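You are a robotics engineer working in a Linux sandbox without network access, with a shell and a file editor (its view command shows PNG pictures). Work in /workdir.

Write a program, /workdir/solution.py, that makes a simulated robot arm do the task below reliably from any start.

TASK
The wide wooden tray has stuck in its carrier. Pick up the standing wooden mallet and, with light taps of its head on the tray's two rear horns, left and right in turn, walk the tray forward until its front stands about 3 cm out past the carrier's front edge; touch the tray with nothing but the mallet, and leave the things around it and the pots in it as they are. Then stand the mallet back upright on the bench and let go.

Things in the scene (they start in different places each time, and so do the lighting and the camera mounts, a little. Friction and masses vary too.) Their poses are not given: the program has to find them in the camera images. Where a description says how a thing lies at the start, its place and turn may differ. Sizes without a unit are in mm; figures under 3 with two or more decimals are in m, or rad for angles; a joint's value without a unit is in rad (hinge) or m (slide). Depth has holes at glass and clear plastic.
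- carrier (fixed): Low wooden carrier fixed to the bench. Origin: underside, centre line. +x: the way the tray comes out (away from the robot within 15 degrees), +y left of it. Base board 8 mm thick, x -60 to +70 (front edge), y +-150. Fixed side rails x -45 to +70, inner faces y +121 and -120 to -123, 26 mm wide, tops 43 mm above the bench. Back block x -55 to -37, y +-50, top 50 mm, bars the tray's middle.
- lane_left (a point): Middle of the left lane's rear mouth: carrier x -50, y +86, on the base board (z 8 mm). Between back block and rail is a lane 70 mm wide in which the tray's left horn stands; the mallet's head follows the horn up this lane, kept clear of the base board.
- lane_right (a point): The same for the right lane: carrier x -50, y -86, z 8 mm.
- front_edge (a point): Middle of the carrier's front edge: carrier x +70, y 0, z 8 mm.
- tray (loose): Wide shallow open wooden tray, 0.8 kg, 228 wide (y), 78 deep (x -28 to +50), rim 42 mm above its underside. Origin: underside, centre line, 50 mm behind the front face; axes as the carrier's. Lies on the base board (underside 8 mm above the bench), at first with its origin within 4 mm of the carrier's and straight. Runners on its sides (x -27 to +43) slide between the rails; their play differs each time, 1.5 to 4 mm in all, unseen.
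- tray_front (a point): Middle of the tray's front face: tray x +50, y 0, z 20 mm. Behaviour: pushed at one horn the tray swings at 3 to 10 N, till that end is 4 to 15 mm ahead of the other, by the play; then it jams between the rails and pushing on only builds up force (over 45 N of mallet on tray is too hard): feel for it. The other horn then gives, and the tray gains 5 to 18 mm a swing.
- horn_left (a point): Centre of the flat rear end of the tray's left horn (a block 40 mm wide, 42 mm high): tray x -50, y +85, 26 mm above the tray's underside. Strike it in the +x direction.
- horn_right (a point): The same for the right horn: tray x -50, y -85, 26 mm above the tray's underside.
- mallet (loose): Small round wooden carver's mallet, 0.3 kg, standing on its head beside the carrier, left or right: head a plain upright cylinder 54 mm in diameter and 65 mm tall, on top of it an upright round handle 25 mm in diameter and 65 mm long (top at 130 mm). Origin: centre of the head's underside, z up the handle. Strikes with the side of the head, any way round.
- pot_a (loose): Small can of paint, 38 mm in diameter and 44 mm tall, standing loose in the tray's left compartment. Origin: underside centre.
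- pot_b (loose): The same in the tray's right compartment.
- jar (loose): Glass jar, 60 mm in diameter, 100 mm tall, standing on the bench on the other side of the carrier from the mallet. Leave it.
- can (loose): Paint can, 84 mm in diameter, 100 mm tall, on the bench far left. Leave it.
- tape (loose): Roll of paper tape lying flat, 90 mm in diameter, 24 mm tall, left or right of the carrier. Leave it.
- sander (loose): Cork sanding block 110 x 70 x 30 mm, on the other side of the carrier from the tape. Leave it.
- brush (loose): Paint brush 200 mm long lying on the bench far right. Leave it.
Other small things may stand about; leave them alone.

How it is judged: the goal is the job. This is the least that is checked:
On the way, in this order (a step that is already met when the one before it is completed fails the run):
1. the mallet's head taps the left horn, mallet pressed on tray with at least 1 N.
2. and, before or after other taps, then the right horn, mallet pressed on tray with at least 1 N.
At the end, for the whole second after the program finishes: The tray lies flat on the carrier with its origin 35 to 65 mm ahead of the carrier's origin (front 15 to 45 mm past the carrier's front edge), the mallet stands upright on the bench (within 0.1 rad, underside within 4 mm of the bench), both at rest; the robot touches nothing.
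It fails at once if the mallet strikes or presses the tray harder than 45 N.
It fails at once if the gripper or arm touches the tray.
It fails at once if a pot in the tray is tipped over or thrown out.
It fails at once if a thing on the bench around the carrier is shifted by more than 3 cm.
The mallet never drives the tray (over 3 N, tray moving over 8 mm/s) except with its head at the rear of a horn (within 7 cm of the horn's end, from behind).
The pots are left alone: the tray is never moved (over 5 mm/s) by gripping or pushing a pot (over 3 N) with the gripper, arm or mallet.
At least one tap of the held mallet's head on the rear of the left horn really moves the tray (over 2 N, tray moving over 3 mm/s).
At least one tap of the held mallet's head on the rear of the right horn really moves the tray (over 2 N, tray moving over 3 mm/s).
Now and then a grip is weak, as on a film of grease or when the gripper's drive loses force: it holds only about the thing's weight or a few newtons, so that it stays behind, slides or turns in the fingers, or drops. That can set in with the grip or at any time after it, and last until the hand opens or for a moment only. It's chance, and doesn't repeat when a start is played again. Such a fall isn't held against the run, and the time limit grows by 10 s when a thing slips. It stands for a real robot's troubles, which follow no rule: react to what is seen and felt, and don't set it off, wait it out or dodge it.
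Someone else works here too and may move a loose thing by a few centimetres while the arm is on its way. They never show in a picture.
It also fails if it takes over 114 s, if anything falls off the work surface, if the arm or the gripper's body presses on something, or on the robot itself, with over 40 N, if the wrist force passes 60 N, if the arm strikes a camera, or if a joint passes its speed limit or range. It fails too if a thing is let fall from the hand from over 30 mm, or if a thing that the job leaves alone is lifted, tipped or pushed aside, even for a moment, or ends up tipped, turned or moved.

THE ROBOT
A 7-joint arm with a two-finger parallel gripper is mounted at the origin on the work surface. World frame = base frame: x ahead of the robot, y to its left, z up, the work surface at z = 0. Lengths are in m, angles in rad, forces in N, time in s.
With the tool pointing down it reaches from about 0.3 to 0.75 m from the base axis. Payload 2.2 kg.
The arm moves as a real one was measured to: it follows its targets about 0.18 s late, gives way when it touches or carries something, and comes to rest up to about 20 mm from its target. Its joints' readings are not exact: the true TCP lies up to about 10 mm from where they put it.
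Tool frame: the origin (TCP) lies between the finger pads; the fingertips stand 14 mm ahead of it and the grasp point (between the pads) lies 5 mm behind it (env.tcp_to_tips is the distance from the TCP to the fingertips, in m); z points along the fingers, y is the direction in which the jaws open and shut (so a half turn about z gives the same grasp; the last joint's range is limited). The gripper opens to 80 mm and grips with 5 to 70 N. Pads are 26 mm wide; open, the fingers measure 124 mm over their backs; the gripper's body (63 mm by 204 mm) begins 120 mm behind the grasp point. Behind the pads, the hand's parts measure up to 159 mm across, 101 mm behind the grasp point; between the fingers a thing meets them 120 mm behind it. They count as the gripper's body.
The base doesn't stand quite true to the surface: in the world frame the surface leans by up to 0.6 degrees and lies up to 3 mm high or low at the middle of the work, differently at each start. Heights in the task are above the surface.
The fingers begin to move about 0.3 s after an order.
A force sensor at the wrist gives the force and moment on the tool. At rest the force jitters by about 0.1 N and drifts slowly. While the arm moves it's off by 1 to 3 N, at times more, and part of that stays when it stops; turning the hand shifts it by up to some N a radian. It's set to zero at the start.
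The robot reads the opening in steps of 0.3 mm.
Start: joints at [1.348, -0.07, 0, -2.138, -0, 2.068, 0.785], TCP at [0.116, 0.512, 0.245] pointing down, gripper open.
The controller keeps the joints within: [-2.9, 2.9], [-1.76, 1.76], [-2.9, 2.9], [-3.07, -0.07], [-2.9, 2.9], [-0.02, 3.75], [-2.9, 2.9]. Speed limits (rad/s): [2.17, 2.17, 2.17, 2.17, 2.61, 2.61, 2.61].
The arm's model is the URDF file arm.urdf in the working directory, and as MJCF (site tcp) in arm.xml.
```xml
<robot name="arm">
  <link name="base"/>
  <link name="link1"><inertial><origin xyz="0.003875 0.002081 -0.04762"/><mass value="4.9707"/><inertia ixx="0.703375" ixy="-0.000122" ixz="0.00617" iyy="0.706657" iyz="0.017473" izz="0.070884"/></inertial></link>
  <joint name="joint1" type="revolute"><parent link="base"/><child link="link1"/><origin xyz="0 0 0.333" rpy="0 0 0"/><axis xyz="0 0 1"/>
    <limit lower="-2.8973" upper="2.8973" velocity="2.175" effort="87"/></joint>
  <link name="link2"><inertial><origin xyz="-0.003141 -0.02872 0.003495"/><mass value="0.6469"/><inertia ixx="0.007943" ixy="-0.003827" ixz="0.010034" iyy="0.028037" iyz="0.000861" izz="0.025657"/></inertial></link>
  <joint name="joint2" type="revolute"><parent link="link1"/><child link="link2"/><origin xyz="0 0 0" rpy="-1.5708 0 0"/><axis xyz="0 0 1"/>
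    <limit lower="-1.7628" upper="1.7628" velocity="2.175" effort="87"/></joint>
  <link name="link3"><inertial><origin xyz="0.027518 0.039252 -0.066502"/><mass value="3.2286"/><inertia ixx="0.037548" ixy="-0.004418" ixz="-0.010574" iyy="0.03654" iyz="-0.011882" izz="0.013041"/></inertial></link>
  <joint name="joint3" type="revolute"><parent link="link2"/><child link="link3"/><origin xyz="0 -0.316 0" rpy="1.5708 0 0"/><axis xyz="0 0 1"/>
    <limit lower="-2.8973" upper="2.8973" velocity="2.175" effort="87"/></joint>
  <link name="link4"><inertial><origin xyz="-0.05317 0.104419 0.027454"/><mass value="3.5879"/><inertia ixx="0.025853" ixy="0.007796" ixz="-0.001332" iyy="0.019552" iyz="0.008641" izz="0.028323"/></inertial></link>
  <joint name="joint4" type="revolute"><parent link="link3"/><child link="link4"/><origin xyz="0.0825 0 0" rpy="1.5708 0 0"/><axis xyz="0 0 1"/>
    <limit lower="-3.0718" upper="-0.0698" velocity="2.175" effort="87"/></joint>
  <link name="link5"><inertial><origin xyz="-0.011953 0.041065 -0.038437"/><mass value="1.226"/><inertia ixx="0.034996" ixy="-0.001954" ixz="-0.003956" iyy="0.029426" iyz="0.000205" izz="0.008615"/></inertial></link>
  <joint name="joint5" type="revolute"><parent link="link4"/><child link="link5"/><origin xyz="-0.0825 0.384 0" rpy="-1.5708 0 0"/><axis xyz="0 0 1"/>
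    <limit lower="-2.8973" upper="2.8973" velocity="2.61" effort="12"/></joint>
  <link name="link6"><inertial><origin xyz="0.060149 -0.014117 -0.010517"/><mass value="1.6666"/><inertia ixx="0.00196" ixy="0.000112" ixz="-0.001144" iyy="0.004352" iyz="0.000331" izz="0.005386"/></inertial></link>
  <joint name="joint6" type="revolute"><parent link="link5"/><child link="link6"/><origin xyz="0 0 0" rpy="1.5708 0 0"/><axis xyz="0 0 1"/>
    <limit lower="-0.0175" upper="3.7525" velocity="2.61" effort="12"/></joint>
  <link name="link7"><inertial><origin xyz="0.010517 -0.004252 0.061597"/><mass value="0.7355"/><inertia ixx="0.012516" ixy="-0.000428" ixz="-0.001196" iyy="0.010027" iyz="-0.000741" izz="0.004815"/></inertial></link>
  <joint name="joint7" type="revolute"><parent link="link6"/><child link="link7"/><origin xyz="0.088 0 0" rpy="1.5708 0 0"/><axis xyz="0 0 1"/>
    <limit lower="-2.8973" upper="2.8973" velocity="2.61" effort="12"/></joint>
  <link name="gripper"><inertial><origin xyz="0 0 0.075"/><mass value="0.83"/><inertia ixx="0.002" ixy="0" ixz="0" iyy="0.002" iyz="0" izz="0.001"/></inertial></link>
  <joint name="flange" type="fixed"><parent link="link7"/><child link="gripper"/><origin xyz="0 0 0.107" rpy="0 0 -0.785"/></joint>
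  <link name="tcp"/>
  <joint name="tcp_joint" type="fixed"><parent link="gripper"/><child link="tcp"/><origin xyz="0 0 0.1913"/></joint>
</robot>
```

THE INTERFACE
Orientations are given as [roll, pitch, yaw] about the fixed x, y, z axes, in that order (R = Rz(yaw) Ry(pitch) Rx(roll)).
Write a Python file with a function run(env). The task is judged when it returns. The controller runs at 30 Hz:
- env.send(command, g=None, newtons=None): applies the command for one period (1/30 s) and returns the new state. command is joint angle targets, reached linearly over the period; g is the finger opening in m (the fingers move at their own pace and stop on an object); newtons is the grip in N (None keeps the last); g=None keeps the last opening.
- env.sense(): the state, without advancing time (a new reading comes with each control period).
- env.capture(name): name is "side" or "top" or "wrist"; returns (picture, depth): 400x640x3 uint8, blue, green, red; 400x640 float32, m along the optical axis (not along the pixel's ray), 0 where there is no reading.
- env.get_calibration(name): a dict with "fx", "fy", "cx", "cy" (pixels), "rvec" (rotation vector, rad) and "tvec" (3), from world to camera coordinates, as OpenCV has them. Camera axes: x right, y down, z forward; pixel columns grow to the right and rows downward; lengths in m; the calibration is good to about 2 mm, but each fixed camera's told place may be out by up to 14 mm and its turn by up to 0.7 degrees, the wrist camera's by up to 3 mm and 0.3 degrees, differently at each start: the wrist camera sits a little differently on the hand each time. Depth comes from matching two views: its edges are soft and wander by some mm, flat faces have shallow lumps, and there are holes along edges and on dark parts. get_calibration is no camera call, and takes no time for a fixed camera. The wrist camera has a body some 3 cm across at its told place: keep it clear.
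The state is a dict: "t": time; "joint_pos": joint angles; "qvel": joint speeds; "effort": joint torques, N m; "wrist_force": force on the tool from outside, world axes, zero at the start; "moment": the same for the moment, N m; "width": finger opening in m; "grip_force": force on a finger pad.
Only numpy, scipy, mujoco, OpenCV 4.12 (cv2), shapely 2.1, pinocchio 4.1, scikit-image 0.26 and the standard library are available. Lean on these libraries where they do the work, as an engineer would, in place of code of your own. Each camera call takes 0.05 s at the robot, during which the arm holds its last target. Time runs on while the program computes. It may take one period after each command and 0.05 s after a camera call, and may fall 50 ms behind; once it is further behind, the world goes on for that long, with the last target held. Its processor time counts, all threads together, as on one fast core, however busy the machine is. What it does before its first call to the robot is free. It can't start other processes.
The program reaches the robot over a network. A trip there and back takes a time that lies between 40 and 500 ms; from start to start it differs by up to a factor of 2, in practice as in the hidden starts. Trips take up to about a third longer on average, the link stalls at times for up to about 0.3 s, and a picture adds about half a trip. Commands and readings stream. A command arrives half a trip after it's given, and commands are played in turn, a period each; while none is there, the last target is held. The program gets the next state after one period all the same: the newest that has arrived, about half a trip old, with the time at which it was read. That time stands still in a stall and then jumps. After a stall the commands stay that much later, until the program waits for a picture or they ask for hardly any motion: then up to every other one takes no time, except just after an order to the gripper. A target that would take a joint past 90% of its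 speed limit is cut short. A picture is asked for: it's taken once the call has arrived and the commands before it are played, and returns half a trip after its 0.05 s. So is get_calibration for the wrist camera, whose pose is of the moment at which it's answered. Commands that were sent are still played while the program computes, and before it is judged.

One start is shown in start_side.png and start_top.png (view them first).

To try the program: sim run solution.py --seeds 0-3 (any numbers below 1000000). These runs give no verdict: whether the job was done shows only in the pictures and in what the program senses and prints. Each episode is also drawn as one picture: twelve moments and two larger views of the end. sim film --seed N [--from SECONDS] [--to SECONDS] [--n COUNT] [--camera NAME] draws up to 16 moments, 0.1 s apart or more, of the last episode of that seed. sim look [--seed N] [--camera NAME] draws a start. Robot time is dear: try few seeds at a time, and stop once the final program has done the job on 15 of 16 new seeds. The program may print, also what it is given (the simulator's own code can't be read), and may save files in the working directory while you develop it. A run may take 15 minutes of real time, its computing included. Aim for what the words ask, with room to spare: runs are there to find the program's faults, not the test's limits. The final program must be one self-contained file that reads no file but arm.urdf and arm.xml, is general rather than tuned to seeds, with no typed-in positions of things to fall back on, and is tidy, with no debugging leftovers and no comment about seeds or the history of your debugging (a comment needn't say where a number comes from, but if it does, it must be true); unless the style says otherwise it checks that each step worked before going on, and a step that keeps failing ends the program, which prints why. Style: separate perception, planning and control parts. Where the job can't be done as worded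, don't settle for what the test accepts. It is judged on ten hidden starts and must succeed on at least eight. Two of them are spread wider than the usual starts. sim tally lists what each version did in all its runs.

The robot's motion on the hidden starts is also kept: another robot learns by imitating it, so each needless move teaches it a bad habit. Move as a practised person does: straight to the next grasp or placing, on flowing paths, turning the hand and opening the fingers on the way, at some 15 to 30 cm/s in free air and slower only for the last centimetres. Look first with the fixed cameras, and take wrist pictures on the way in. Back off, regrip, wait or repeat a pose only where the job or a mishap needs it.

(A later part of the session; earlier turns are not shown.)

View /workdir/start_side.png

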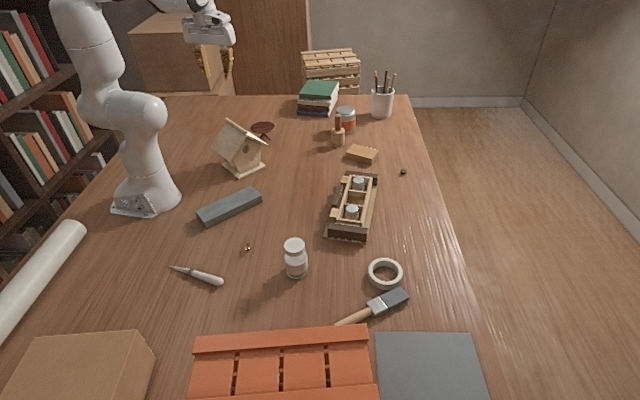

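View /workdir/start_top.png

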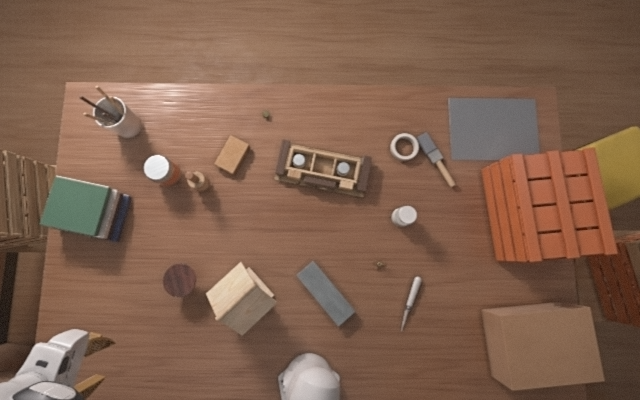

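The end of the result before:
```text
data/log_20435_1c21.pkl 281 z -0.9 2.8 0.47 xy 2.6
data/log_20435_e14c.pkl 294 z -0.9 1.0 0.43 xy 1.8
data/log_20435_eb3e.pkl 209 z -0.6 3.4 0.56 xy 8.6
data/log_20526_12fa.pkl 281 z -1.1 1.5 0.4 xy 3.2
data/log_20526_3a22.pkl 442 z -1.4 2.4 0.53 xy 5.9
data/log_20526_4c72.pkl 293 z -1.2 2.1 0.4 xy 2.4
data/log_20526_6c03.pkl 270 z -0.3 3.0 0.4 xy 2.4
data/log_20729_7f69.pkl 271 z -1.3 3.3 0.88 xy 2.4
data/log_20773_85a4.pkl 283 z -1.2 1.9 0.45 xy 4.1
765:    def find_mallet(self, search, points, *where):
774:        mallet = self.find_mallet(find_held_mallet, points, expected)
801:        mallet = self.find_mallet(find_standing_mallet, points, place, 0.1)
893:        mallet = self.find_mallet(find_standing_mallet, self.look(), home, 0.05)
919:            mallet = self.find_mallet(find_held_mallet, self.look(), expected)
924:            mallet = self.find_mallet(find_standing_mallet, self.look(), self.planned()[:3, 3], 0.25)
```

```bash
cd /workdir; wc -l solution.py; grep -c "^def \|^class " solution.py; grep "^def \|^class " solution.py | sort | uniq -d; cat > dev/fz.py <<'E'
import pickle,sys,numpy as np
for f in sys.argv[1:]:
    log,tr=pickle.load(open(f,'rb'));F=np.array([x[0]['wrist_force'] for x in tr]);t=np.array([x[0]['t'] for x in tr]);out=[];ref=None;k=0
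    refs={};run=[];T=[]
    for l in log:
        if l[0]=='send':k+=1
        if l[0]=='sense':refs[k]=l[1]['wrist_force']
    for i,(r,p,a,rest,h,hold,n) in enumerate(tr):
        if i in refs:ref=refs[i];run=[]
        x,y,z=a[:3,3];near=abs(abs(y)-.087)<.02 and x+.027>h[1 if y>0 else -1]-.008
        if hold and rest.any() and z>.012 and not near:
            if t[i]>t[i-1]:run.append(F[i]-ref)
            if len(run)>=8:out.append(np.median(run[-8:],0));T.append((t[i],*(a[:3,3]*1e3)))
        else:run=[]
    o=np.array(out);print(f,len(o),'z',o[:,2].min().round(1),o[:,2].max().round(1),o[:,2].std().round(2),'xy',np.linalg.norm(o[:,:2],axis=1).max().round(1),np.round(T[o[:,2].argmax()],1))
E
python dev/fz.py data/log_204* data/log_205* data/log_206* data/log_207*
```

```text
934 solution.py
47
data/log_20435_1c21.pkl 232 z -0.8 1.3 0.43 xy 2.6 [  29.5 -189.6  -61.1   23.3]
data/log_20435_e14c.pkl 252 z -1.1 1.2 0.47 xy 1.8 [   9.2 -100.5   82.2   24.6]
data/log_20435_eb3e.pkl 167 z -0.5 1.0 0.3 xy 2.7 [  24.6 -125.5   42.8   25. ]
data/log_20526_12fa.pkl 225 z -0.8 1.2 0.35 xy 2.2 [ 15.1 -97.7 -20.2  21.3]
data/log_20526_3a22.pkl 358 z -1.5 1.5 0.51 xy 2.6 [  37.4 -122.8   23.2   24.8]
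data/log_20526_4c72.pkl 244 z -1.0 1.3 0.36 xy 1.9 [ 21.9 -96.7  -9.5  21.1]
data/log_20526_6c03.pkl 221 z -0.4 1.2 0.32 xy 2.4 [ 22.1 -96.5  25.   21. ]
data/log_20625_46c8.pkl 288 z -1.2 3.1 0.76 xy 2.0 [ 12.4 -88.5 -70.4  25.4]
data/log_20679_954b.pkl 274 z -1.3 3.2 0.65 xy 2.1 [   6.8 -191.1  376.3   33.5]
data/log_20729_7f69.pkl 215 z -0.9 3.2 0.89 xy 2.4 [ 18.9 -62.6 -88.   26.1]
data/log_20773_85a4.pkl 234 z -1.0 1.0 0.45 xy 2.3 [ 24.7 -95.4 -65.2  19.9]
```

```bash
cd /workdir; PYTHONPATH=dev python - <<'E'
from ed import Ed
e=Ed()
e.between("            self.horns[-side] = max(self.horns[-side] + 0.1","    def shift_frame",'''            self.horns[-side] = max(self.horns[-side] + 0.1 * gain, self.horns[side] - MAX_SKEW)
            self.free_forces.clear()
        elif head[2, 3] > 0.012 and self.arm.fresh:
            self.free_forces.append(self.arm.force(1) - self.rest_force)
            if len(self.free_forces) == self.free_forces.maxlen:
                change = np.median(self.free_forces, axis=0)
                if change[2] > 0.7 * MALLET_WEIGHT:
                    raise Alarm("the mallet's weight is gone")
                if np.linalg.norm(change) > 6:
                    raise Alarm("the mallet has caught on something")
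                self.rest_force[:2] += change[:2] / (1.5 * RATE)

''')
e.rep("        self.rest_force = np.zeros(3)\n","        self.rest_force = np.zeros(3)           # the wrist's reading with the mallet hanging free\n        self.free_forces = deque(maxlen=8)\n")
e.rep("        self.rest_force = self.arm.force(1)\n","        self.rest_force = self.arm.force(1)\n        self.free_forces.clear()\n")
e.rep("deque([np.zeros(3)] * 8, 8)","deque([np.zeros(3)] * 3, 3)")
e.rep("""    return fit_mallet(points[near], guesses)
""","""    found = fit_mallet(points[near], guesses)
    return found if found is not None and lean(inv(expected) @ found) < 0.6 else None
""")
e.save()
E
cat solution.py dev/logtail.py > dev/r.py; sim run dev/r.py --seeds 8-15 | grep -v "look held\|drawn"
```

```text
seed 8: ran (34.56 s, 0.63 s of it while the program computed)
  peaks (forces smoothed over 0.04 s; joint_speed as a share of its limit): {'wrist_N': 14.36, 'joint_speed': 0.33}; upsets: ['mallet was moved 16 mm at 2.9 s']
  printed:
    data/log_20887_859a.pkl
    carrier [598.  78.] 7 reg [ 0.5 -4. ] mallet [-107.4  195.7] moved [15.  15.6  0.4] turn 0.0
     9.2 tap 1 True [-42.1 -47.1] sw 2.5 z 18.0 25.0 |y| (87.0, 87.0)
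     11.6 tap -1 True [-41.1 -36.9] sw 2.5 z 18.0 22.0 |y| (87.0, 88.0)
     14.0 tap 1 True [-30.8 -35.8] sw 2.5 z 19.0 21.0 |y| (87.0, 88.0)
     16.5 tap -1 True [-29.7 -25.2] sw 2.5 z 19.0 21.0 |y| (86.0, 89.0)
     19.1 tap 1 True [-19.  -24.2] sw 2.5 z 19.0 21.0 |y| (86.0, 88.0)
     21.7 tap -1 True [-17.9 -13.2] sw 2.5 z 19.0 21.0 |y| (85.0, 88.0)
     24.7 tap 1 True [ -5.8 -11.8] sw 2.5 z 19.0 21.0 |y| (85.0, 88.0)
     27.3 tap -1 False [-4.3  0.6] sw 2.5 z 19.0 21.0 |y| (85.0, 88.0)
    Done in 8 taps: the tray stands 28 mm out
seed 9: ran (36.54 s, 0.59 s of it while the program computed)
  peaks (forces smoothed over 0.04 s; joint_speed as a share of its limit): {'wrist_N': 8.88, 'joint_speed': 0.32}; upsets: ['mallet was moved 22 mm at 2.7 s']
  printed:
    data/log_20887_f8f9.pkl
    carrier [662. -78.] 7 reg [-14.3 -14. ] mallet [-127.2  351.6] moved [-15.7  -5.    0. ] turn 0.0
     9.6 tap 1 True [-42.9 -47. ] sw 2.5 z 19.0 26.0 |y| (89.0, 89.0)
     11.6 tap -1 True [-41.8 -38.5] sw 2.5 z 19.0 22.0 |y| (85.0, 89.0)
     14.0 tap 1 True [-32.2 -37.6] sw 2.5 z 19.0 21.0 |y| (84.0, 88.0)
     16.4 tap -1 True [-31.3 -28.1] sw 2.5 z 19.0 22.0 |y| (85.0, 87.0)
     18.9 tap 1 True [-21.9 -27.2] sw 2.5 z 19.0 21.0 |y| (85.0, 88.0)
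     21.4 tap -1 True [-20.9 -17.9] sw 2.5 z 19.0 22.0 |y| (85.0, 87.0)
     24.0 tap 1 True [-10.5 -16.4] sw 2.5 z 20.0 21.0 |y| (85.0, 88.0)
     27.0 tap -1 True [-9.4 -5.4] sw 2.5 z 20.0 22.0 |y| (84.0, 87.0)
     29.5 tap 1 False [ 0.8 -4.3] sw 2.5 z 20.0 21.0 |y| (85.0, 88.0)
    Done in 9 taps: the tray stands 31 mm out
seed 10: ran (30.28 s, 0.62 s of it while the program computed)
  peaks (forces smoothed over 0.04 s; joint_speed as a share of its limit): {'wrist_N': 12.88, 'joint_speed': 0.29}
  printed:
    data/log_20887_0de1.pkl
    carrier [574.  50.] -10 reg [ -2.2 -11.8] mallet [-102.9  269.8] moved [-0.4  2.1 -0.2] turn 0.0
     9.2 tap 1 True [-42.1 -49.8] sw 2.5 z 19.0 25.0 |y| (87.0, 88.0)
     11.6 tap -1 True [-40.5 -35.1] sw 2.5 z 19.0 21.0 |y| (87.0, 88.0)
     14.0 tap 1 True [-25.2 -33.1] sw 2.5 z 19.0 22.0 |y| (85.0, 88.0)
     16.7 tap -1 True [-23.5 -18.2] sw 2.5 z 19.0 21.0 |y| (85.0, 88.0)
     19.6 tap 1 True [ -7.8 -16.3] sw 2.5 z 19.0 21.0 |y| (85.0, 87.0)
     22.8 tap -1 True [-5.5  1.2] sw 2.5 z 19.0 21.0 |y| (85.0, 88.0)
    Done in 6 taps: the tray stands 29 mm out
seed 11: ran (31.67 s, 0.57 s of it while the program computed)
  peaks (forces smoothed over 0.04 s; joint_speed as a share of its limit): {'wrist_N': 11.4, 'joint_speed': 0.28}
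  printed:
    data/log_20887_74b2.pkl
    carrier [ 610. -106.] -13 reg [ 17.6 -12.4] mallet [-155.5  390.5] moved [ 2.3  0.9 -0.5] turn 0.0
     12.0 tap 1 True [-41.8 -52.7] sw 2.5 z 20.0 28.0 |y| (87.0, 87.0)
     15.1 tap -1 True [-38.8 -28.2] sw 2.5 z 20.0 23.0 |y| (87.0, 90.0)
     18.2 tap 1 True [-15.3 -25.5] sw 2.5 z 20.0 23.0 |y| (86.0, 90.0)
     21.8 tap -1 True [-12.5  -0.3] sw 2.5 z 21.0 23.0 |y| (85.0, 90.0)
     23.9 tap 1 False [-10.   6.] sw 2.5 z 21.0 23.0 |y| (85.0, 91.0)
    Done in 5 taps: the tray stands 29 mm out
seed 12: ran (27.91 s, 0.6 s of it while the program computed)
  peaks (forces smoothed over 0.04 s; joint_speed as a share of its limit): {'wrist_N': 11.63, 'joint_speed': 0.29}
  printed:
    data/log_20929_bd62.pkl
    carrier [602. 170.] -9 reg [  0.8 -20.4] mallet [-129.9  206.2] moved [1.5 6.1 0.1] turn 0.0
     9.6 tap 1 True [-41.4 -51.6] sw 2.5 z 19.0 26.0 |y| (85.0, 85.0)
     12.3 tap -1 True [-38.7 -28.7] sw 2.5 z 20.0 22.0 |y| (85.0, 91.0)
     15.2 tap 1 True [-16.1 -25.9] sw 2.5 z 20.0 22.0 |y| (84.0, 92.0)
     18.5 tap -1 True [-13.6  -1.8] sw 2.5 z 20.0 22.0 |y| (85.0, 91.0)
     21.1 tap 1 False [-2.3  0. ] sw 2.5 z 20.0 22.0 |y| (83.0, 91.0)
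    Done in 5 taps: the tray stands 33 mm out
seed 13: ran (34.93 s, 0.78 s of it while the program computed)
  peaks (forces smoothed over 0.04 s; joint_speed as a share of its limit): {'wrist_N': 10.91, 'joint_speed': 0.31}; upsets: ['mallet was moved 32 mm at 3.9 s']
  printed:
    data/log_20929_af24.pkl
    carrier [646. 162.] -6 reg [-24.1 -37.7] mallet [ -77.7 -446.6] moved [-2.  -7.4 -0.3] turn 0.0
     14.2 tap 1 True [-42.5 -53. ] sw 2.5 z 19.0 26.0 |y| (85.0, 85.0)
     16.9 tap -1 True [-40.  -29.4] sw 2.5 z 19.0 21.0 |y| (85.0, 90.0)
     19.6 tap 1 True [-17.2 -27. ] sw 2.5 z 19.0 21.0 |y| (84.0, 91.0)
     23.3 tap -1 True [-14.9  -4.4] sw 2.5 z 18.0 22.0 |y| (84.0, 89.0)
     26.2 tap 1 False [-1.1 -2.5] sw 2.5 z 19.0 22.0 |y| (84.0, 89.0)
    Done in 5 taps: the tray stands 33 mm out
seed 14: ran (33.78 s, 0.53 s of it while the program computed)
  peaks (forces smoothed over 0.04 s; joint_speed as a share of its limit): {'wrist_N': 11.12, 'joint_speed': 0.32}
  printed:
    data/log_20935_764e.pkl
    carrier [626.  38.] 10 reg [  0.4 -24.3] mallet [-124.9 -322.6] moved [ 1.3  5.3 -0.2] turn 0.0
     13.3 tap 1 True [-40.2 -47.8] sw 2.5 z 20.0 22.0 |y| (85.0, 85.0)
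     16.1 tap -1 True [-38.  -31.3] sw 2.5 z 20.0 22.0 |y| (85.0, 87.0)
     19.0 tap 1 True [-21.8 -29. ] sw 2.5 z 20.0 22.0 |y| (87.0, 88.0)
     22.1 tap -1 True [-20.  -13.3] sw 2.5 z 20.0 22.0 |y| (85.0, 88.0)
     25.3 tap 1 False [ 2.6 -4.8] sw 2.5 z 20.0 23.0 |y| (86.0, 89.0)
    Done in 5 taps: the tray stands 28 mm out
seed 15: ran (32.42 s, 0.54 s of it while the program computed)
  peaks (forces smoothed over 0.04 s; joint_speed as a share of its limit): {'wrist_N': 16.28, 'joint_speed': 0.29}
  printed:
    data/log_20943_38a4.pkl
    carrier [630.  14.] -13 reg [  1.1 -12.6] mallet [-298.7  319.1] moved [-1.2  8.5 -0.1] turn 0.0
     10.1 tap 1 True [-40.7 -48.8] sw 2.5 z 19.0 27.0 |y| (86.0, 87.0)
     12.8 tap -1 True [-38.9 -31.7] sw 2.5 z 19.0 22.0 |y| (86.0, 88.0)
     15.6 tap 1 True [-23.3 -30.1] sw 2.5 z 20.0 22.0 |y| (85.0, 88.0)
     18.5 tap -1 True [-21.6 -14.1] sw 2.5 z 20.0 21.0 |y| (85.0, 89.0)
     21.8 tap 1 True [ -4.5 -12.4] sw 2.5 z 20.0 22.0 |y| (85.0, 88.0)
     24.4 tap -1 False [-2.9  0.1] sw 2.5 z 20.0 21.0 |y| (86.0, 89.0)
    Done in 6 taps: the tray stands 30 mm out
8 run
```

```bash
cd /workdir; cat > dev/reg.py <<'E'
import sys;sys.path.insert(0,'.')
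from solution import *
import solution as S
import pickle,glob,time
np.set_printoptions(precision=0,suppress=True,linewidth=170)
class Env:
    tcp_to_tips=.014
    def sense(s):return s.s
    def get_calibration(s,n):return s.cal[n]
    def capture(s,n):return s.pic
def ms(heights,points,centre,mallet,half,excl,clip,masktop):
    reach=10
    known=heights.points()
    if excl:
        known[np.linalg.norm(known[:,:2]-centre[:2],axis=1)<.05,2]=0
        points=points[(np.linalg.norm(points[:,:2]-mallet[:2],axis=1)>.04)]
    corner=np.asarray(centre[:2])-half*heights.CELL
    wide=HeightMap(known,corner-reach*heights.CELL,(2*(half+reach)+1,)*2)
    seen=HeightMap(points[points[:,2]>-.02],corner,(2*half+1,)*2).z
    m=cv2.matchTemplate(np.clip(wide.filled(),0,clip),np.clip(np.nan_to_num(seen),0,clip),cv2.TM_SQDIFF,mask=np.isfinite(seen).astype('f4'))
    return (reach-np.array(np.unravel_index(m.argmin(),m.shape)))*heights.CELL
seen=set();ims=[]
for f in sorted(glob.glob('data/log_2*')):
    log,tr=pickle.load(open(f,'rb'));e=Env();e.s=log[0][1];e.cal={l[1]:l[2] for l in log if l[0]=='cal'}
    caps=[(l[2],log[i+1][1]) for i,l in enumerate(log) if l[0]=='cap']
    e.pic=caps[0][0];j=Job(e);key=tuple(j.carrier[:2,3].round(3))
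    if key in seen:continue
    seen.add(key)
    k=[i for i,x in enumerate(tr) if x[6]==1][0];true=j.arm.kinematics(tr[k][0]['joint_pos'])[0]@inv(HAND_ON_MALLET)@inv(tr[k][2]);true=apply(inv(j.carrier),true[:3,3])[:2]
    e.pic,e.s=caps[1];P=apply(inv(j.carrier),j.eyes.look());P=apply(inv(fit_bench(P)),P);place=apply(inv(j.carrier),j.home);m=find_standing_mallet(P,place,.1)[:3,3]
    print(f[-8:-4],place[:2]*1e3,'true',true*1e3,*[(ms(j.relief,P,place,m,*a)-true)*1e3 for a in((60,0,.05,0),(60,1,.05,0),(90,1,.05,0),(90,1,.03,0),(110,1,.05,0),(90,1,.1,0))])
    if place[1]<0:ims.append(caps[1][0][0])
cv2.imwrite('pics/a.png',np.vstack([np.hstack(ims[:2]),np.hstack(ims[2:4])]))
E
python dev/reg.py
```

View /workdir/pics/a.png

```text
1c21 [-208. -151.] true [5. 6.] [-9. -2.] [-5. -6.] [ -5. -14.] [ -5. -10.] [ -5. -18.] [ -5. -22.]
e14c [-228.  475.] true [14. -7.] [-6. -1.] [-6. -1.] [-10.  -1.] [-10.  -1.] [-10.  -5.] [-10.   3.]
eb3e [-31. 240.] true [ -6. -10.] [-2. -2.] [-2.  2.] [ 2. -6.] [ 2. -6.] [ 2. -6.] [ 2. -2.]
12fa [-156.  330.] true [ 7. -4.] [ 1. -4.] [ 1. -0.] [ 1. -4.] [ 5. -4.] [ 1. -4.] [ 5. -0.]
3a22 [-58. 222.] true [ 9. -1.] [-5. -3.] [-5. -3.] [-5. -3.] [-1. -7.] [-1. -7.] [-1. -3.]
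4c72 [-63. 344.] true [ 4. -2.] [ 4. -2.] [ 4. -2.] [ 4. -6.] [ 4. -6.] [ 4. -6.] [ 8. -6.]
0de1 [-103.  270.] true [ 6. -9.] [-6. -3.] [-6. -3.] [-2. -7.] [-2. -7.] [-2. -7.] [-2. -3.]
74b2 [-155.  390.] true [20. -5.] [-0. -3.] [4. 1.] [-0. -3.] [-0. -3.] [-0. -7.] [ 4. -3.]
859a [-107.  196.] true [2. 0.] [-2. -4.] [-2. -4.] [-2. -4.] [-2. -4.] [-2. -4.] [-2. -4.]
f8f9 [-127.  352.] true [-12. -11.] [-4. -1.] [-4. -1.] [-4. -1.] [-0. -1.] [-4. -1.] [-0. -1.]
af24 [ -78. -447.] true [-4. -9.] [-16. -31.] [  0. -11.] [ -4. -23.] [  0. -15.] [ -4. -23.] [ -8. -27.]
bd62 [-130.  206.] true [  6. -12.] [-2. -8.] [-2. -8.] [-2. -8.] [-2. -8.] [ -2. -12.] [ 2. -8.]
764e [-125. -323.] true [  2. -18.] [-6. -6.] [-6. -6.] [ -6. -10.] [ -6. -10.] [ -6. -10.] [ -6. -18.]
38a4 [-299.  319.] true [  5. -13.] [-1.  1.] [-1.  1.] [-5. -3.] [-5.  1.] [-5. -3.] [-5.  1.]
Traceback (most recent call last):
  File "/workdir/dev/reg.py", line 33, in <module>
    cv2.imwrite('pics/a.png',np.vstack([np.hstack(ims[:2]),np.hstack(ims[2:4])]))
                             ~~~~~~~~~^^^^^^^^^^^^^^^^^^^^^^^^^^^^^^^^^^^^^^^^^^
ValueError: all the input array dimensions except for the concatenation axis must match exactly, but along dimension 1, the array at index 0 has size 1280 and the array at index 1 has size 640
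```

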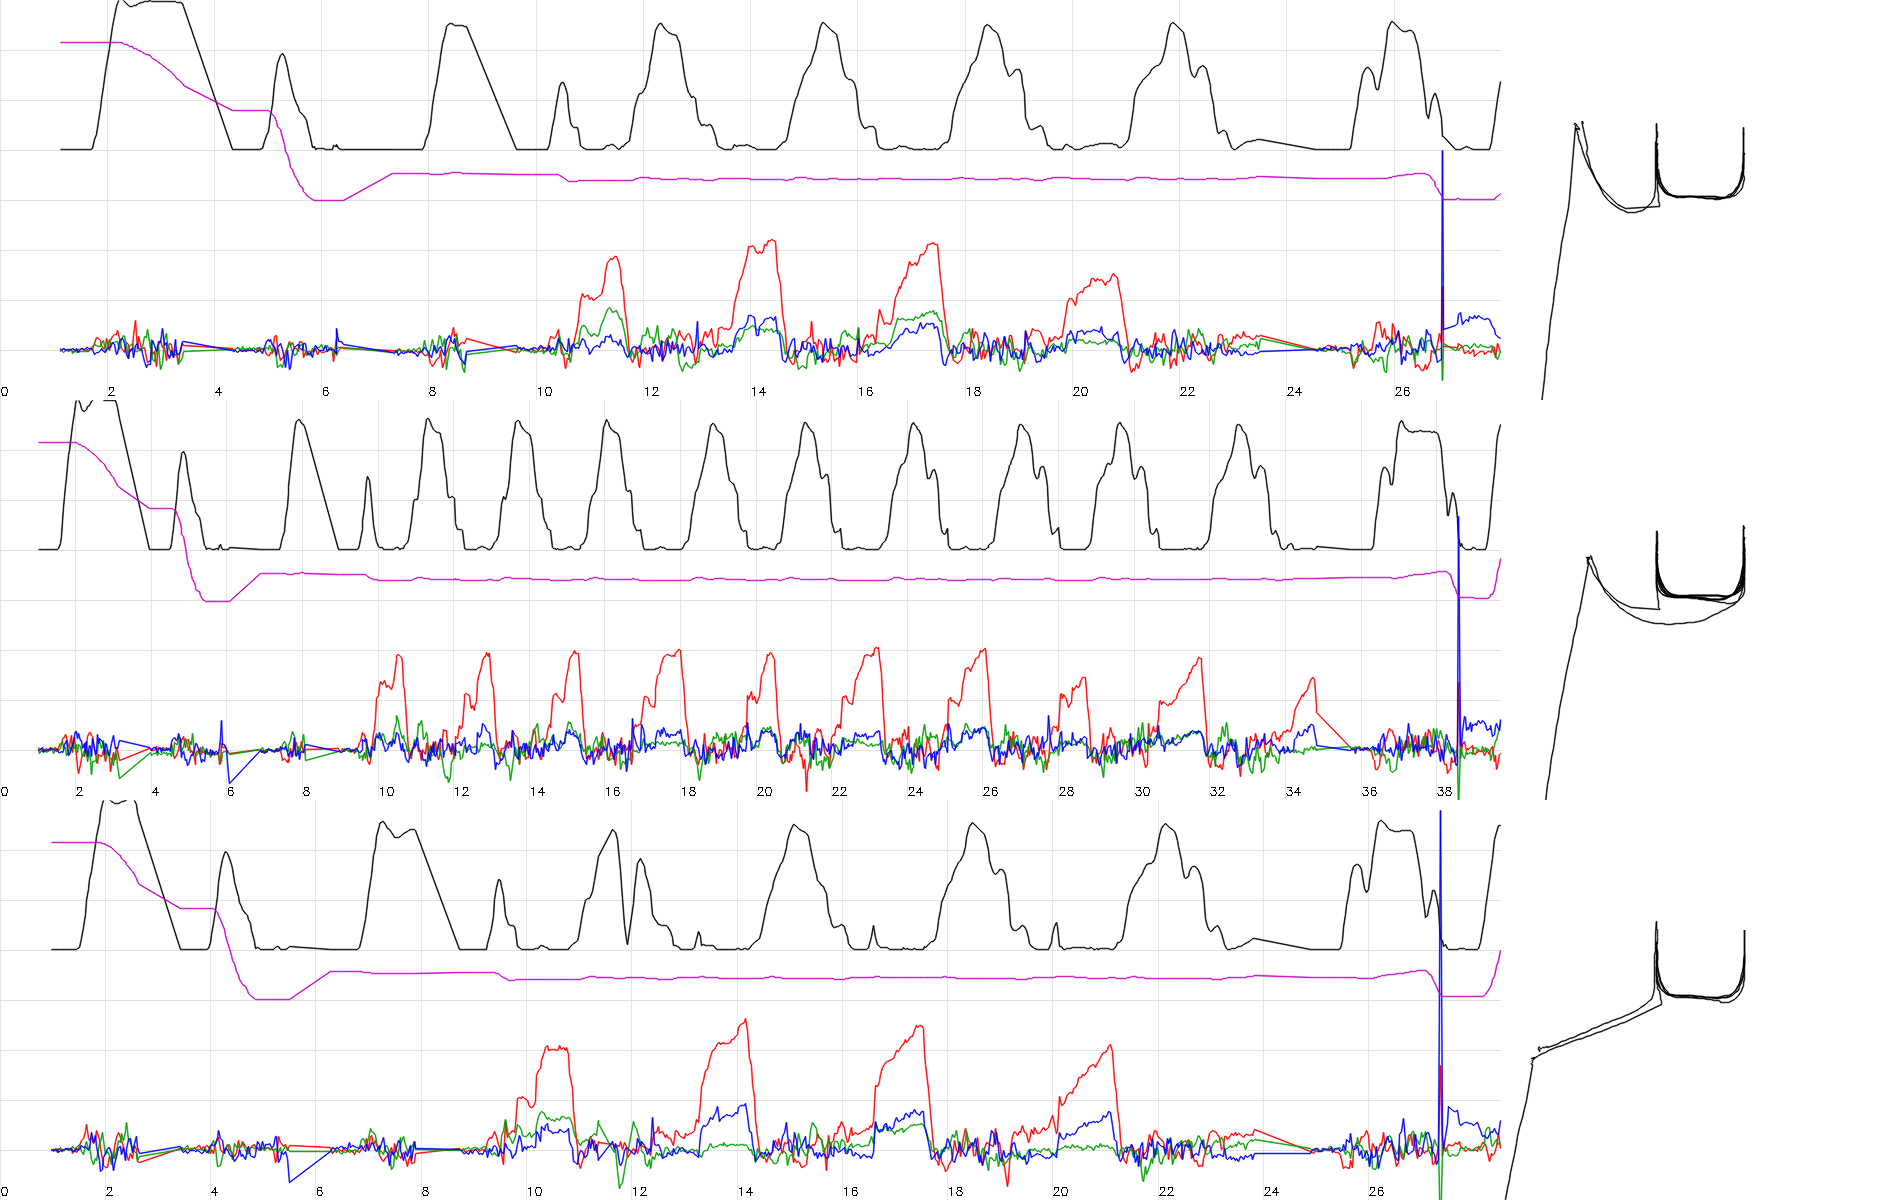

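```bash
cd /workdir; PYTHONPATH=dev python - <<'E'
from ed import Ed
e=Ed()
e.between("def match_shift","def fit_carrier_and_tray",'''def match_shift(known, seen, centre):
    """The shift (x, y) that lays one camera's points onto another's round a place; nought if they show nothing."""
    half, reach = 60, 9
    corner = centre[:2] - half * HeightMap.CELL
    known = HeightMap(known, corner - reach * HeightMap.CELL, (2 * (half + reach) + 1,) * 2).filled()
    seen = HeightMap(seen, corner, (2 * half + 1,) * 2).z
    misfit = cv2.matchTemplate(np.clip(known, 0.007, 0.05), np.clip(np.nan_to_num(seen), 0.007, 0.05),
                               cv2.TM_SQDIFF, mask=np.isfinite(seen).astype(np.float32))
    shifts = reach - np.indices(misfit.shape).reshape(2, -1).T
    return shifts[np.argmin(misfit.ravel() + 3e-4 * (shifts ** 2).sum(axis=1))] * HeightMap.CELL


''')
e.between("        points = self.look()\n        points = self.shift_frame(flat_pose(*match_shift","    def pick_up",'''        points = self.look()
        mallet = self.find_mallet(find_standing_mallet, points, place, 0.1)
        if mallet is None:
            mallet = self.search()
        else:
            # The top camera's place is only roughly known: line its map up by what lies round the mallet.
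            around = points[np.linalg.norm(points[:, :2] - mallet[:2, 3], axis=1) > 0.04]
            shift = flat_pose(*match_shift(self.relief, around, place), 0)
            self.carrier, mallet = self.carrier @ shift, inv(shift) @ mallet
        self.home = apply(self.carrier, mallet[:3, 3])
        return mallet

''')
e.between("        self.clutter = Clutter(","        self.home = np.r_",'''        relief = heights.points()
        relief[np.linalg.norm(relief[:, :2] - mallet[:2], axis=1) < 0.05, 2] = 0
        self.relief = apply(inv(self.carrier), relief)
        self.clutter = Clutter(self.relief)
''')
e.between("    def __init__(self, heights, carrier, mallet):","        self.grown = {}",'''    def __init__(self, relief):
        points = relief[relief[:, 2] > 0.014]
        points = points[box_distance(points * (1, 1, 0), np.array([BOARD])) > 0.018]
        self.map = HeightMap(points, (-0.6, -0.9), (250, 450))
''')
e.rep('''    def points(self):
        cells = np.indices(self.z.shape).reshape(2, -1).T
        return np.c_[self.place_of(cells), self.filled().ravel()]''','''    def points(self):
        """One point a cell, lone specks smoothed away."""
        cells = np.indices(self.z.shape).reshape(2, -1).T
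        return np.c_[self.place_of(cells), cv2.medianBlur(self.filled(), 3).ravel()]''')
e.between("        if mallet is None or lean(mallet) > 0.5:","def run(env)",'''        return mallet if mallet is not None and lean(mallet) < 0.45 else self.search()

    def search(self):
        """Find the mallet from higher up."""
        self.rise(HOVER_HEIGHT + 0.04)
        mallet = self.find_mallet(find_standing_mallet, self.look(), self.planned()[:3, 3], 0.25)
        if mallet is None:
            raise Failure("no standing mallet is to be seen")
        return mallet


''')
e.rep("def head_floor(path, clutter):","def head_floor(path, clutter, margin):")
e.rep("HEAD_RADIUS + 0.008)","HEAD_RADIUS + margin)")
e.rep("np.maximum(head_floor(path, clutter), (POT","np.maximum(head_floor(path, clutter, CARRY_MARGIN), (POT")
e.rep("lifted_over(path, head_floor(path, clutter))","lifted_over(path, head_floor(path, clutter, CARRY_MARGIN / 2))")
e.rep("head_floor(view[None], self.clutter)","head_floor(view[None], self.clutter, CARRY_MARGIN)")
e.rep("wanted = np.minimum(0.016,","wanted = np.minimum(CARRY_MARGIN,")
e.rep("LANE_Y = 0.087\n","CARRY_MARGIN = 0.016         # between the head and what it is carried past\nLANE_Y = 0.087\n")
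e.rep("""    shifts = np.arange(-0.016, 0.0161, 0.004)
""","""    shifts = np.arange(-0.025, 0.0251, 0.005)
""")
e.save()
E
sed -i 's/\*\[(ms.*$/(match_shift(j.relief,P[np.linalg.norm(P[:,:2]-m[:2],axis=1)>.04],place)-true)*1e3)/; /imwrite/d' dev/reg.py; python dev/reg.py; sed -n '/^# -.* planning/,/^# -.* job/p' solution.py
```

```text
1c21 [-208. -151.] true [5. 6.] [-5. -6.]
e14c [-228.  475.] true [14. -7.] [-6. -1.]
eb3e [-31. 240.] true [ -6. -10.] [-2.  2.]
12fa [-156.  330.] true [ 7. -4.] [ 1. -0.]
3a22 [-58. 222.] true [ 9. -1.] [-5. -3.]
4c72 [-63. 344.] true [ 4. -2.] [ 4. -2.]
0de1 [-103.  270.] true [ 6. -9.] [-6.  1.]
74b2 [-155.  390.] true [20. -5.] [4. 1.]
859a [-107.  196.] true [2. 0.] [-2. -4.]
f8f9 [-127.  352.] true [-12. -11.] [-0. -1.]
af24 [ -78. -447.] true [-4. -9.] [-4. -7.]
bd62 [-130.  206.] true [  6. -12.] [-6. -8.]
764e [-125. -323.] true [  2. -18.] [-6. -6.]
38a4 [-299.  319.] true [  5. -13.] [-1.  1.]
# ------------------------------------------------------------------ planning

HOVER_HEIGHT = 0.185         # TCP above the bench for a look at the standing mallet
LANE_HEIGHT = 0.021          # the head's underside above the bench: so low that a mallet that slips stays standing
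CARRY_HEIGHT = 0.026
CARRY_MARGIN = 0.016         # between the head and what it is carried past
LANE_Y = 0.087
VIEW_X = -0.105              # the head's place behind a lane for the first close look at the carrier
TRAVEL_SPEED, CARRY_SPEED, LANE_SPEED = 0.30, 0.24, 0.15
TAP_SPEED, LANDING_SPEED, CREEP_SPEED = 0.07, 0.025, 0.02
ACCELERATION, TURN_SPEED = 0.7, 0.8
# The jaws close along the line of the taps, so that a finger, not friction, backs the handle.
HAND_ON_MALLET = pose((0, 0, GRIP_HEIGHT), (0, 0, np.pi / 2)) @ pose(rotvec=(np.pi, 0, 0))


def arc_length(path):
    return np.r_[0, np.cumsum(np.linalg.norm(np.diff(path, axis=0), axis=1))]


def resampled(path, spacing=0.002):
    path = np.asarray(path, float)
    s = arc_length(path)
    at = np.linspace(0, s[-1], max(3, int(s[-1] / spacing) + 1))
    return np.stack([np.interp(at, s, column) for column in path.T], axis=1)


def rounded(*pieces):
    """A path through points and paths in turn, with its corners rounded."""
    path = np.pad(resampled(np.vstack(pieces)), ((12, 12), (0, 0)), "reflect", reflect_type="odd")
    return resampled(ndimage.gaussian_filter1d(path, 2.5, axis=0)[12:-12])


def bezier(*controls):
    t = np.linspace(0, 1, 60)[:, None]
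    points = [np.asarray(c, float) for c in controls]
    while len(points) > 1:
        points = [(1 - t) * a + t * b for a, b in zip(points, points[1:])]
    return resampled(points[0])


def timed(path, speed, end_speed=0.0):
    """One point a period along a path, eased in and out and slowed in bends. speed may vary by point."""
    s = arc_length(path)
    if s[-1] < 1e-4:
        return path[-1:]
    s += np.arange(len(s)) * 1e-9
    tangent = np.gradient(path, s, axis=0)
    bend = ndimage.gaussian_filter1d(np.linalg.norm(np.gradient(tangent, s, axis=0), axis=1), 2)
    limit = np.minimum(speed, np.sqrt(ACCELERATION / (bend + 1e-6))) ** 2
    limit[0], limit[-1] = 0, end_speed ** 2
    v = np.sqrt((limit + 2 * ACCELERATION * np.abs(s[:, None] - s)).min(axis=1))
    t = np.r_[0, np.cumsum(2 * np.diff(s) / (v[1:] + v[:-1]))]
    at = np.linspace(0, t[-1], max(2, round(t[-1] * RATE)) + 1)[1:]
    i = np.clip(np.searchsorted(t, at) - 1, 0, len(t) - 2)
    dt = at - t[i]
    along = s[i] + v[i] * dt + 0.5 * (v[i + 1] - v[i]) / (t[i + 1] - t[i]) * dt ** 2
    return np.stack([np.interp(along, s, column) for column in path.T], axis=1)


class Clutter:
    """Whatever stands on the bench besides the carrier and the mallet, in the carrier's frame."""

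    def __init__(self, relief):
        points = relief[relief[:, 2] > 0.014]
        points = points[box_distance(points * (1, 1, 0), np.array([BOARD])) > 0.018]
        self.map = HeightMap(points, (-0.6, -0.9), (250, 450))
        self.grown = {}

    def top_near(self, xy, radius):
        """Height of the tallest thing within a radius of each place."""
        if radius not in self.grown:
            size = 2 * round(radius / self.map.CELL) + 1
            disc = cv2.getStructuringElement(cv2.MORPH_ELLIPSE, (size, size))
            self.grown[radius] = cv2.dilate(np.nan_to_num(self.map.z), disc)
        cells = (xy[:, :2] - self.map.corner) / self.map.CELL
        return ndimage.map_coordinates(self.grown[radius], cells.T, order=0, mode="nearest")


def lifted_over(path, floor):
    """The path raised smoothly wherever it would pass below floor; its ends stay."""
    s = arc_length(path[:, :2])
    need = np.maximum(floor - path[:, 2], 0)
    rise = (need * np.exp(-((s[:, None] - s) / (0.03 + need)) ** 2)).max(axis=1)
    rise *= np.sqrt(np.clip(np.minimum(s, s[-1] - s) / 0.02, 0, 1))
    return resampled(path + rise[:, None] * UP)


def head_floor(path, clutter, margin):
    """Least height of the head's underside along a path for it, and the fingers above it, to clear the clutter."""
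    top = clutter.top_near(path, HEAD_RADIUS + margin)
    return np.maximum(np.where(top > 0, top + 0.014, 0), clutter.top_near(path, 0.052) - 0.06)


def free_turn(place, clutter):
    """The least turn of the hand about a standing mallet that leaves room for the open fingers."""
    def obstruction(yaw):
        fingers = place[:2] + np.outer((-0.055, -0.03, 0.03, 0.055), (np.cos(yaw), np.sin(yaw)))
        return max(clutter.top_near(fingers, 0.024).max(), 0.06)

    return min(np.radians((0, -20, 20, -40, 40, -60, -80, -100)), key=obstruction)


def reach_path(start, end, base, clutter):
    """Path of the empty hand, as the underside of a mallet in it would go, bowed round the robot's base."""
    a, b = start[:2] - base[:2], end[:2] - base[:2]
    middle = (a + b) / np.linalg.norm(a + b) * (np.linalg.norm(a) + np.linalg.norm(b)) / 2
    path = bezier(start, np.r_[base[:2] + middle, start[2]], end)
    return lifted_over(path, clutter.top_near(path, 0.07) + 0.045 - GRIP_HEIGHT)


def lane_of(place):
    """The lane that the head is in or just behind, or None."""
    in_line = abs(abs(place[1]) - LANE_Y) < 0.02 and place[0] > VIEW_X - 0.02
    return (LEFT if place[1] > 0 else RIGHT) if in_line else None


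def carry_path(start, end, clutter):
    """Low path of the head between two places: out of its lane, round the carrier's rear, round or over clutter."""
    leaving = lane_of(start) is not None and start[0] > BOARD[0] - HEAD_RADIUS
    first = np.r_[BOARD[0] - HEAD_RADIUS, start[1:]] if leaving else start
    quarter = (end - first) / 4
    best = (np.inf, None)
    for a, b in product(np.arange(0.02 if leaving else -0.04, 0.201, 0.02), np.arange(-0.04, 0.201, 0.02)):
        path = bezier(first, first + quarter * (not leaving) - (a, 0, 0), end - quarter - (b, 0, 0), end)
        s = arc_length(path)
        gap = box_distance(path * (1, 1, 0), np.array([BOARD])) - HEAD_RADIUS
        wanted = np.minimum(CARRY_MARGIN, np.minimum(gap[0] + 0.3 * s, gap[-1] + 0.3 * (s[-1] - s)))
        floor = np.maximum(head_floor(path, clutter, CARRY_MARGIN), (POT_TOP + 0.015) * (gap < wanted - 0.002))
        cost = s[-1] + 6 * max(0, (floor - path[:, 2]).max())
        if cost < best[0]:
            best = (cost, (path, floor))
    return rounded(start, lifted_over(*best[1]))


def lane_turn(side, horn_x):
    """Quarter turn of the head from a lane's mouth round the corner of the back block."""
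    mouth = min(BACK_BLOCK[0], horn_x - HEAD_RADIUS - 0.004)
    apex = min(BACK_BLOCK[0] - HEAD_RADIUS - 0.012, mouth - 0.016)
    a = np.linspace(0, np.pi / 2, 20)
    return np.c_[mouth + (apex - mouth) * np.sin(a),
                 side * (BACK_BLOCK[3] + (LANE_Y - BACK_BLOCK[3]) * np.cos(a)), np.full(20, LANE_HEIGHT)]


def lane_point(side, x):
    return np.array([x, side * LANE_Y, LANE_HEIGHT])


def tap_path(start, side, horns, clutter):
    """Path of the head from its place, in or behind either lane, up to the horn on one side."""
    end = lane_point(side, horns[side] - HEAD_RADIUS)
    if lane_of(start) == side:
        path = resampled([lane_point(side, start[0]), end])
    else:
        way_out = lane_turn(-side, min(horns[-side], start[0] + HEAD_RADIUS))
        path = rounded(lane_point(-side, start[0]), way_out, lane_turn(side, horns[side])[::-1], end)
    path = lifted_over(path, head_floor(path, clutter, CARRY_MARGIN / 2))
    s = arc_length(path)
    fade = np.clip(s / max(min(s[-1], 0.04), 1e-6), 0, 1)
    return path + np.outer(1 - fade ** 2 * (3 - 2 * fade), start - path[0])


def head_speeds(path):
    """Speed limits along a path of the head: brisk in the open, slower in a lane and near the bench."""
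    in_lane = np.interp(path[:, 0], (-0.09, -0.07), (CARRY_SPEED, LANE_SPEED))
    speed = np.where(np.abs(path[:, 1]) < BOARD[3], in_lane, CARRY_SPEED)
    return np.minimum(speed, np.interp(path[:, 2], (0.005, 0.018), (LANDING_SPEED, CARRY_SPEED)))


def poses_along(points, start, end):
    """Poses at the points, turning evenly from the start pose's orientation to the end pose's."""
    turn = Rotation.from_matrix(end[:3, :3] @ start[:3, :3].T).as_rotvec()
    share = np.linspace(0, 1, len(points) + 1)[1:, None]
    poses = np.tile(np.eye(4), (len(points), 1, 1))
    poses[:, :3, :3] = Rotation.from_rotvec(turn * share ** 2 * (3 - 2 * share)).as_matrix() @ start[:3, :3]
    poses[:, :3, 3] = points
    return poses


def trajectory(path, start, end, speed, end_speed=0.0):
    """One pose a period along a path, taking longer if the hand has far to turn."""
    points = timed(path, speed, end_speed)
    periods = int(Rotation.from_matrix(end[:3, :3] @ start[:3, :3].T).magnitude() / TURN_SPEED * RATE)
    if periods > len(points):
        at = np.linspace(0, len(points), periods + 1)[1:]
        points = np.stack([np.interp(at, np.arange(len(points) + 1), c) for c in np.r_[path[:1], points].T], axis=1)
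    return poses_along(points, start, end)


# ------------------------------------------------------------------- control

class Arm:
    """Pose and force control through joint targets.

    The arm acts as a spring and damper on its joints and on its TCP, with dry friction in the
    joints. Each target is led by the deflection that these would otherwise cause.
    """
    JOINT_STIFFNESS = np.diag([40, 30, 50, 25, 35, 25, 10.0])
    JOINT_DAMPING = np.diag([4, 6, 5, 5, 3, 2, 1.0])
    TCP_STIFFNESS = np.diag([400, 400, 400, 15, 15, 15.0])
    TCP_DAMPING = np.diag([37, 37, 37, 2, 2, 2.0])
    FRICTION = np.array([0.78, 0.95, 0.75, 0.87, 0.75, 0.75, 0.44])
    BIAS = np.array([0.27, -1.6, 0.12, 0.83, 0.0, 0.15, 0.1])
    SMOOTHING = np.array([1, 2, 3, 3, 2, 1]) / 12

    def __init__(self, env):
        self.env = env
        self.model = mujoco.MjModel.from_xml_path("arm.xml")
        self.model.opt.gravity[:] = 0
        self.data = mujoco.MjData(self.model)
        self.state, self.fresh = env.sense(), True
        self.q = np.array(self.state["joint_pos"], float)
        self.target = self.measured()
        self.recent = deque([np.r_[self.q, np.zeros(7)]] * len(self.SMOOTHING), len(self.SMOOTHING))
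        self.last_q, self.last_speed = self.q, np.zeros(7)
        self.forces = deque([np.zeros(3)] * 3, 3)
        self.load = 0.0
        self.push, self.lever = np.zeros(3), np.zeros(3)
        self.fingers = {}

    def kinematics(self, q):
        self.data.qpos[:] = q
        mujoco.mj_kinematics(self.model, self.data)
        mujoco.mj_comPos(self.model, self.data)
        T, J = np.eye(4), np.zeros((6, 7))
        T[:3, :3], T[:3, 3] = self.data.site("tcp").xmat.reshape(3, 3), self.data.site("tcp").xpos
        mujoco.mj_jacSite(self.model, self.data, J[:3], J[3:], self.model.site("tcp").id)
        return T, J

    def measured(self):
        return self.kinematics(self.state["joint_pos"])[0]

    def force(self, periods=3):
        return np.mean(list(self.forces)[-periods:], axis=0)

    def refresh(self):
        self.state = self.env.sense()
        self.forces.extend([self.state["wrist_force"]] * self.forces.maxlen)

    def grip(self, width, newtons):
        self.fingers = {"g": width, "newtons": newtons}

    def solve(self, target):
        """Joint angles for a pose, close to the last ones, with the elbow kept upright."""
        q = self.q.copy()
        for _ in range(3):
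            T, J = self.kinematics(q)
            error = np.r_[target[:3, 3] - T[:3, 3], Rotation.from_matrix(target[:3, :3] @ T[:3, :3].T).as_rotvec()]
            A = np.vstack([J, 0.05 * np.eye(7)[2]])
            q += np.linalg.solve(A.T @ A + 1e-6 * np.eye(7), A.T @ np.r_[error, -0.05 * q[2]])
        if np.any(np.abs(q - self.model.jnt_range.mean(axis=1)) > np.ptp(self.model.jnt_range, axis=1) / 2 - 0.05):
            raise Failure("the path leaves the arm's reach")
        return q, J

    def brace(self, force, lever):
        """Expect to push with a force at a lever from the TCP, and give way only along its line. Fades unless renewed."""
        self.push, self.lever = force, lever

    def bracing(self, J, stiffness):
        if np.linalg.norm(self.push) < 0.01:
            return np.zeros(7)
        J = np.r_[J[:3] + np.cross(J[3:].T, self.lever).T, J[3:]]
        give = J @ np.linalg.solve(stiffness, J[:3].T @ self.push)
        give[:3] -= self.push * (give[:3] @ self.push) / (self.push @ self.push)
        return np.linalg.pinv(J) @ give

    def step(self, target):
        """One period towards a pose of the TCP."""
        self.target = target
        self.q, J = self.solve(target)
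        stiffness = self.JOINT_STIFFNESS + J.T @ self.TCP_STIFFNESS @ J
        steady = np.linalg.solve(stiffness, self.BIAS + J[2] * self.load) + self.bracing(J, stiffness)
        self.push = self.push * 0.85
        self.recent.append(np.r_[self.q, steady])
        q, steady = np.split(self.SMOOTHING @ np.array(self.recent), 2)
        speed = (q - self.last_q) * RATE
        self.data.qvel[:], self.data.qacc[:] = speed, (speed - self.last_speed) * RATE
        self.last_q, self.last_speed = q, speed
        mujoco.mj_inverse(self.model, self.data)
        torque = self.data.qfrc_inverse + self.FRICTION * np.tanh(speed / 0.02)
        torque += (self.JOINT_DAMPING + J.T @ self.TCP_DAMPING @ J) @ speed
        state = self.env.send(q + steady + np.linalg.solve(stiffness, torque), **self.fingers)
        self.state, self.fresh, self.fingers = state, state["t"] > self.state["t"], {}
        self.forces.append(self.state["wrist_force"])

    def hold(self, seconds):
        for _ in range(round(seconds * RATE)):
            self.step(self.target)

    def settle(self):
        """Come to rest on the last target."""
        while np.abs(self.last_speed).max() > 1e-3:
            self.step(self.target)
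        self.step(self.target)


# ----------------------------------------------------------------------- job
```

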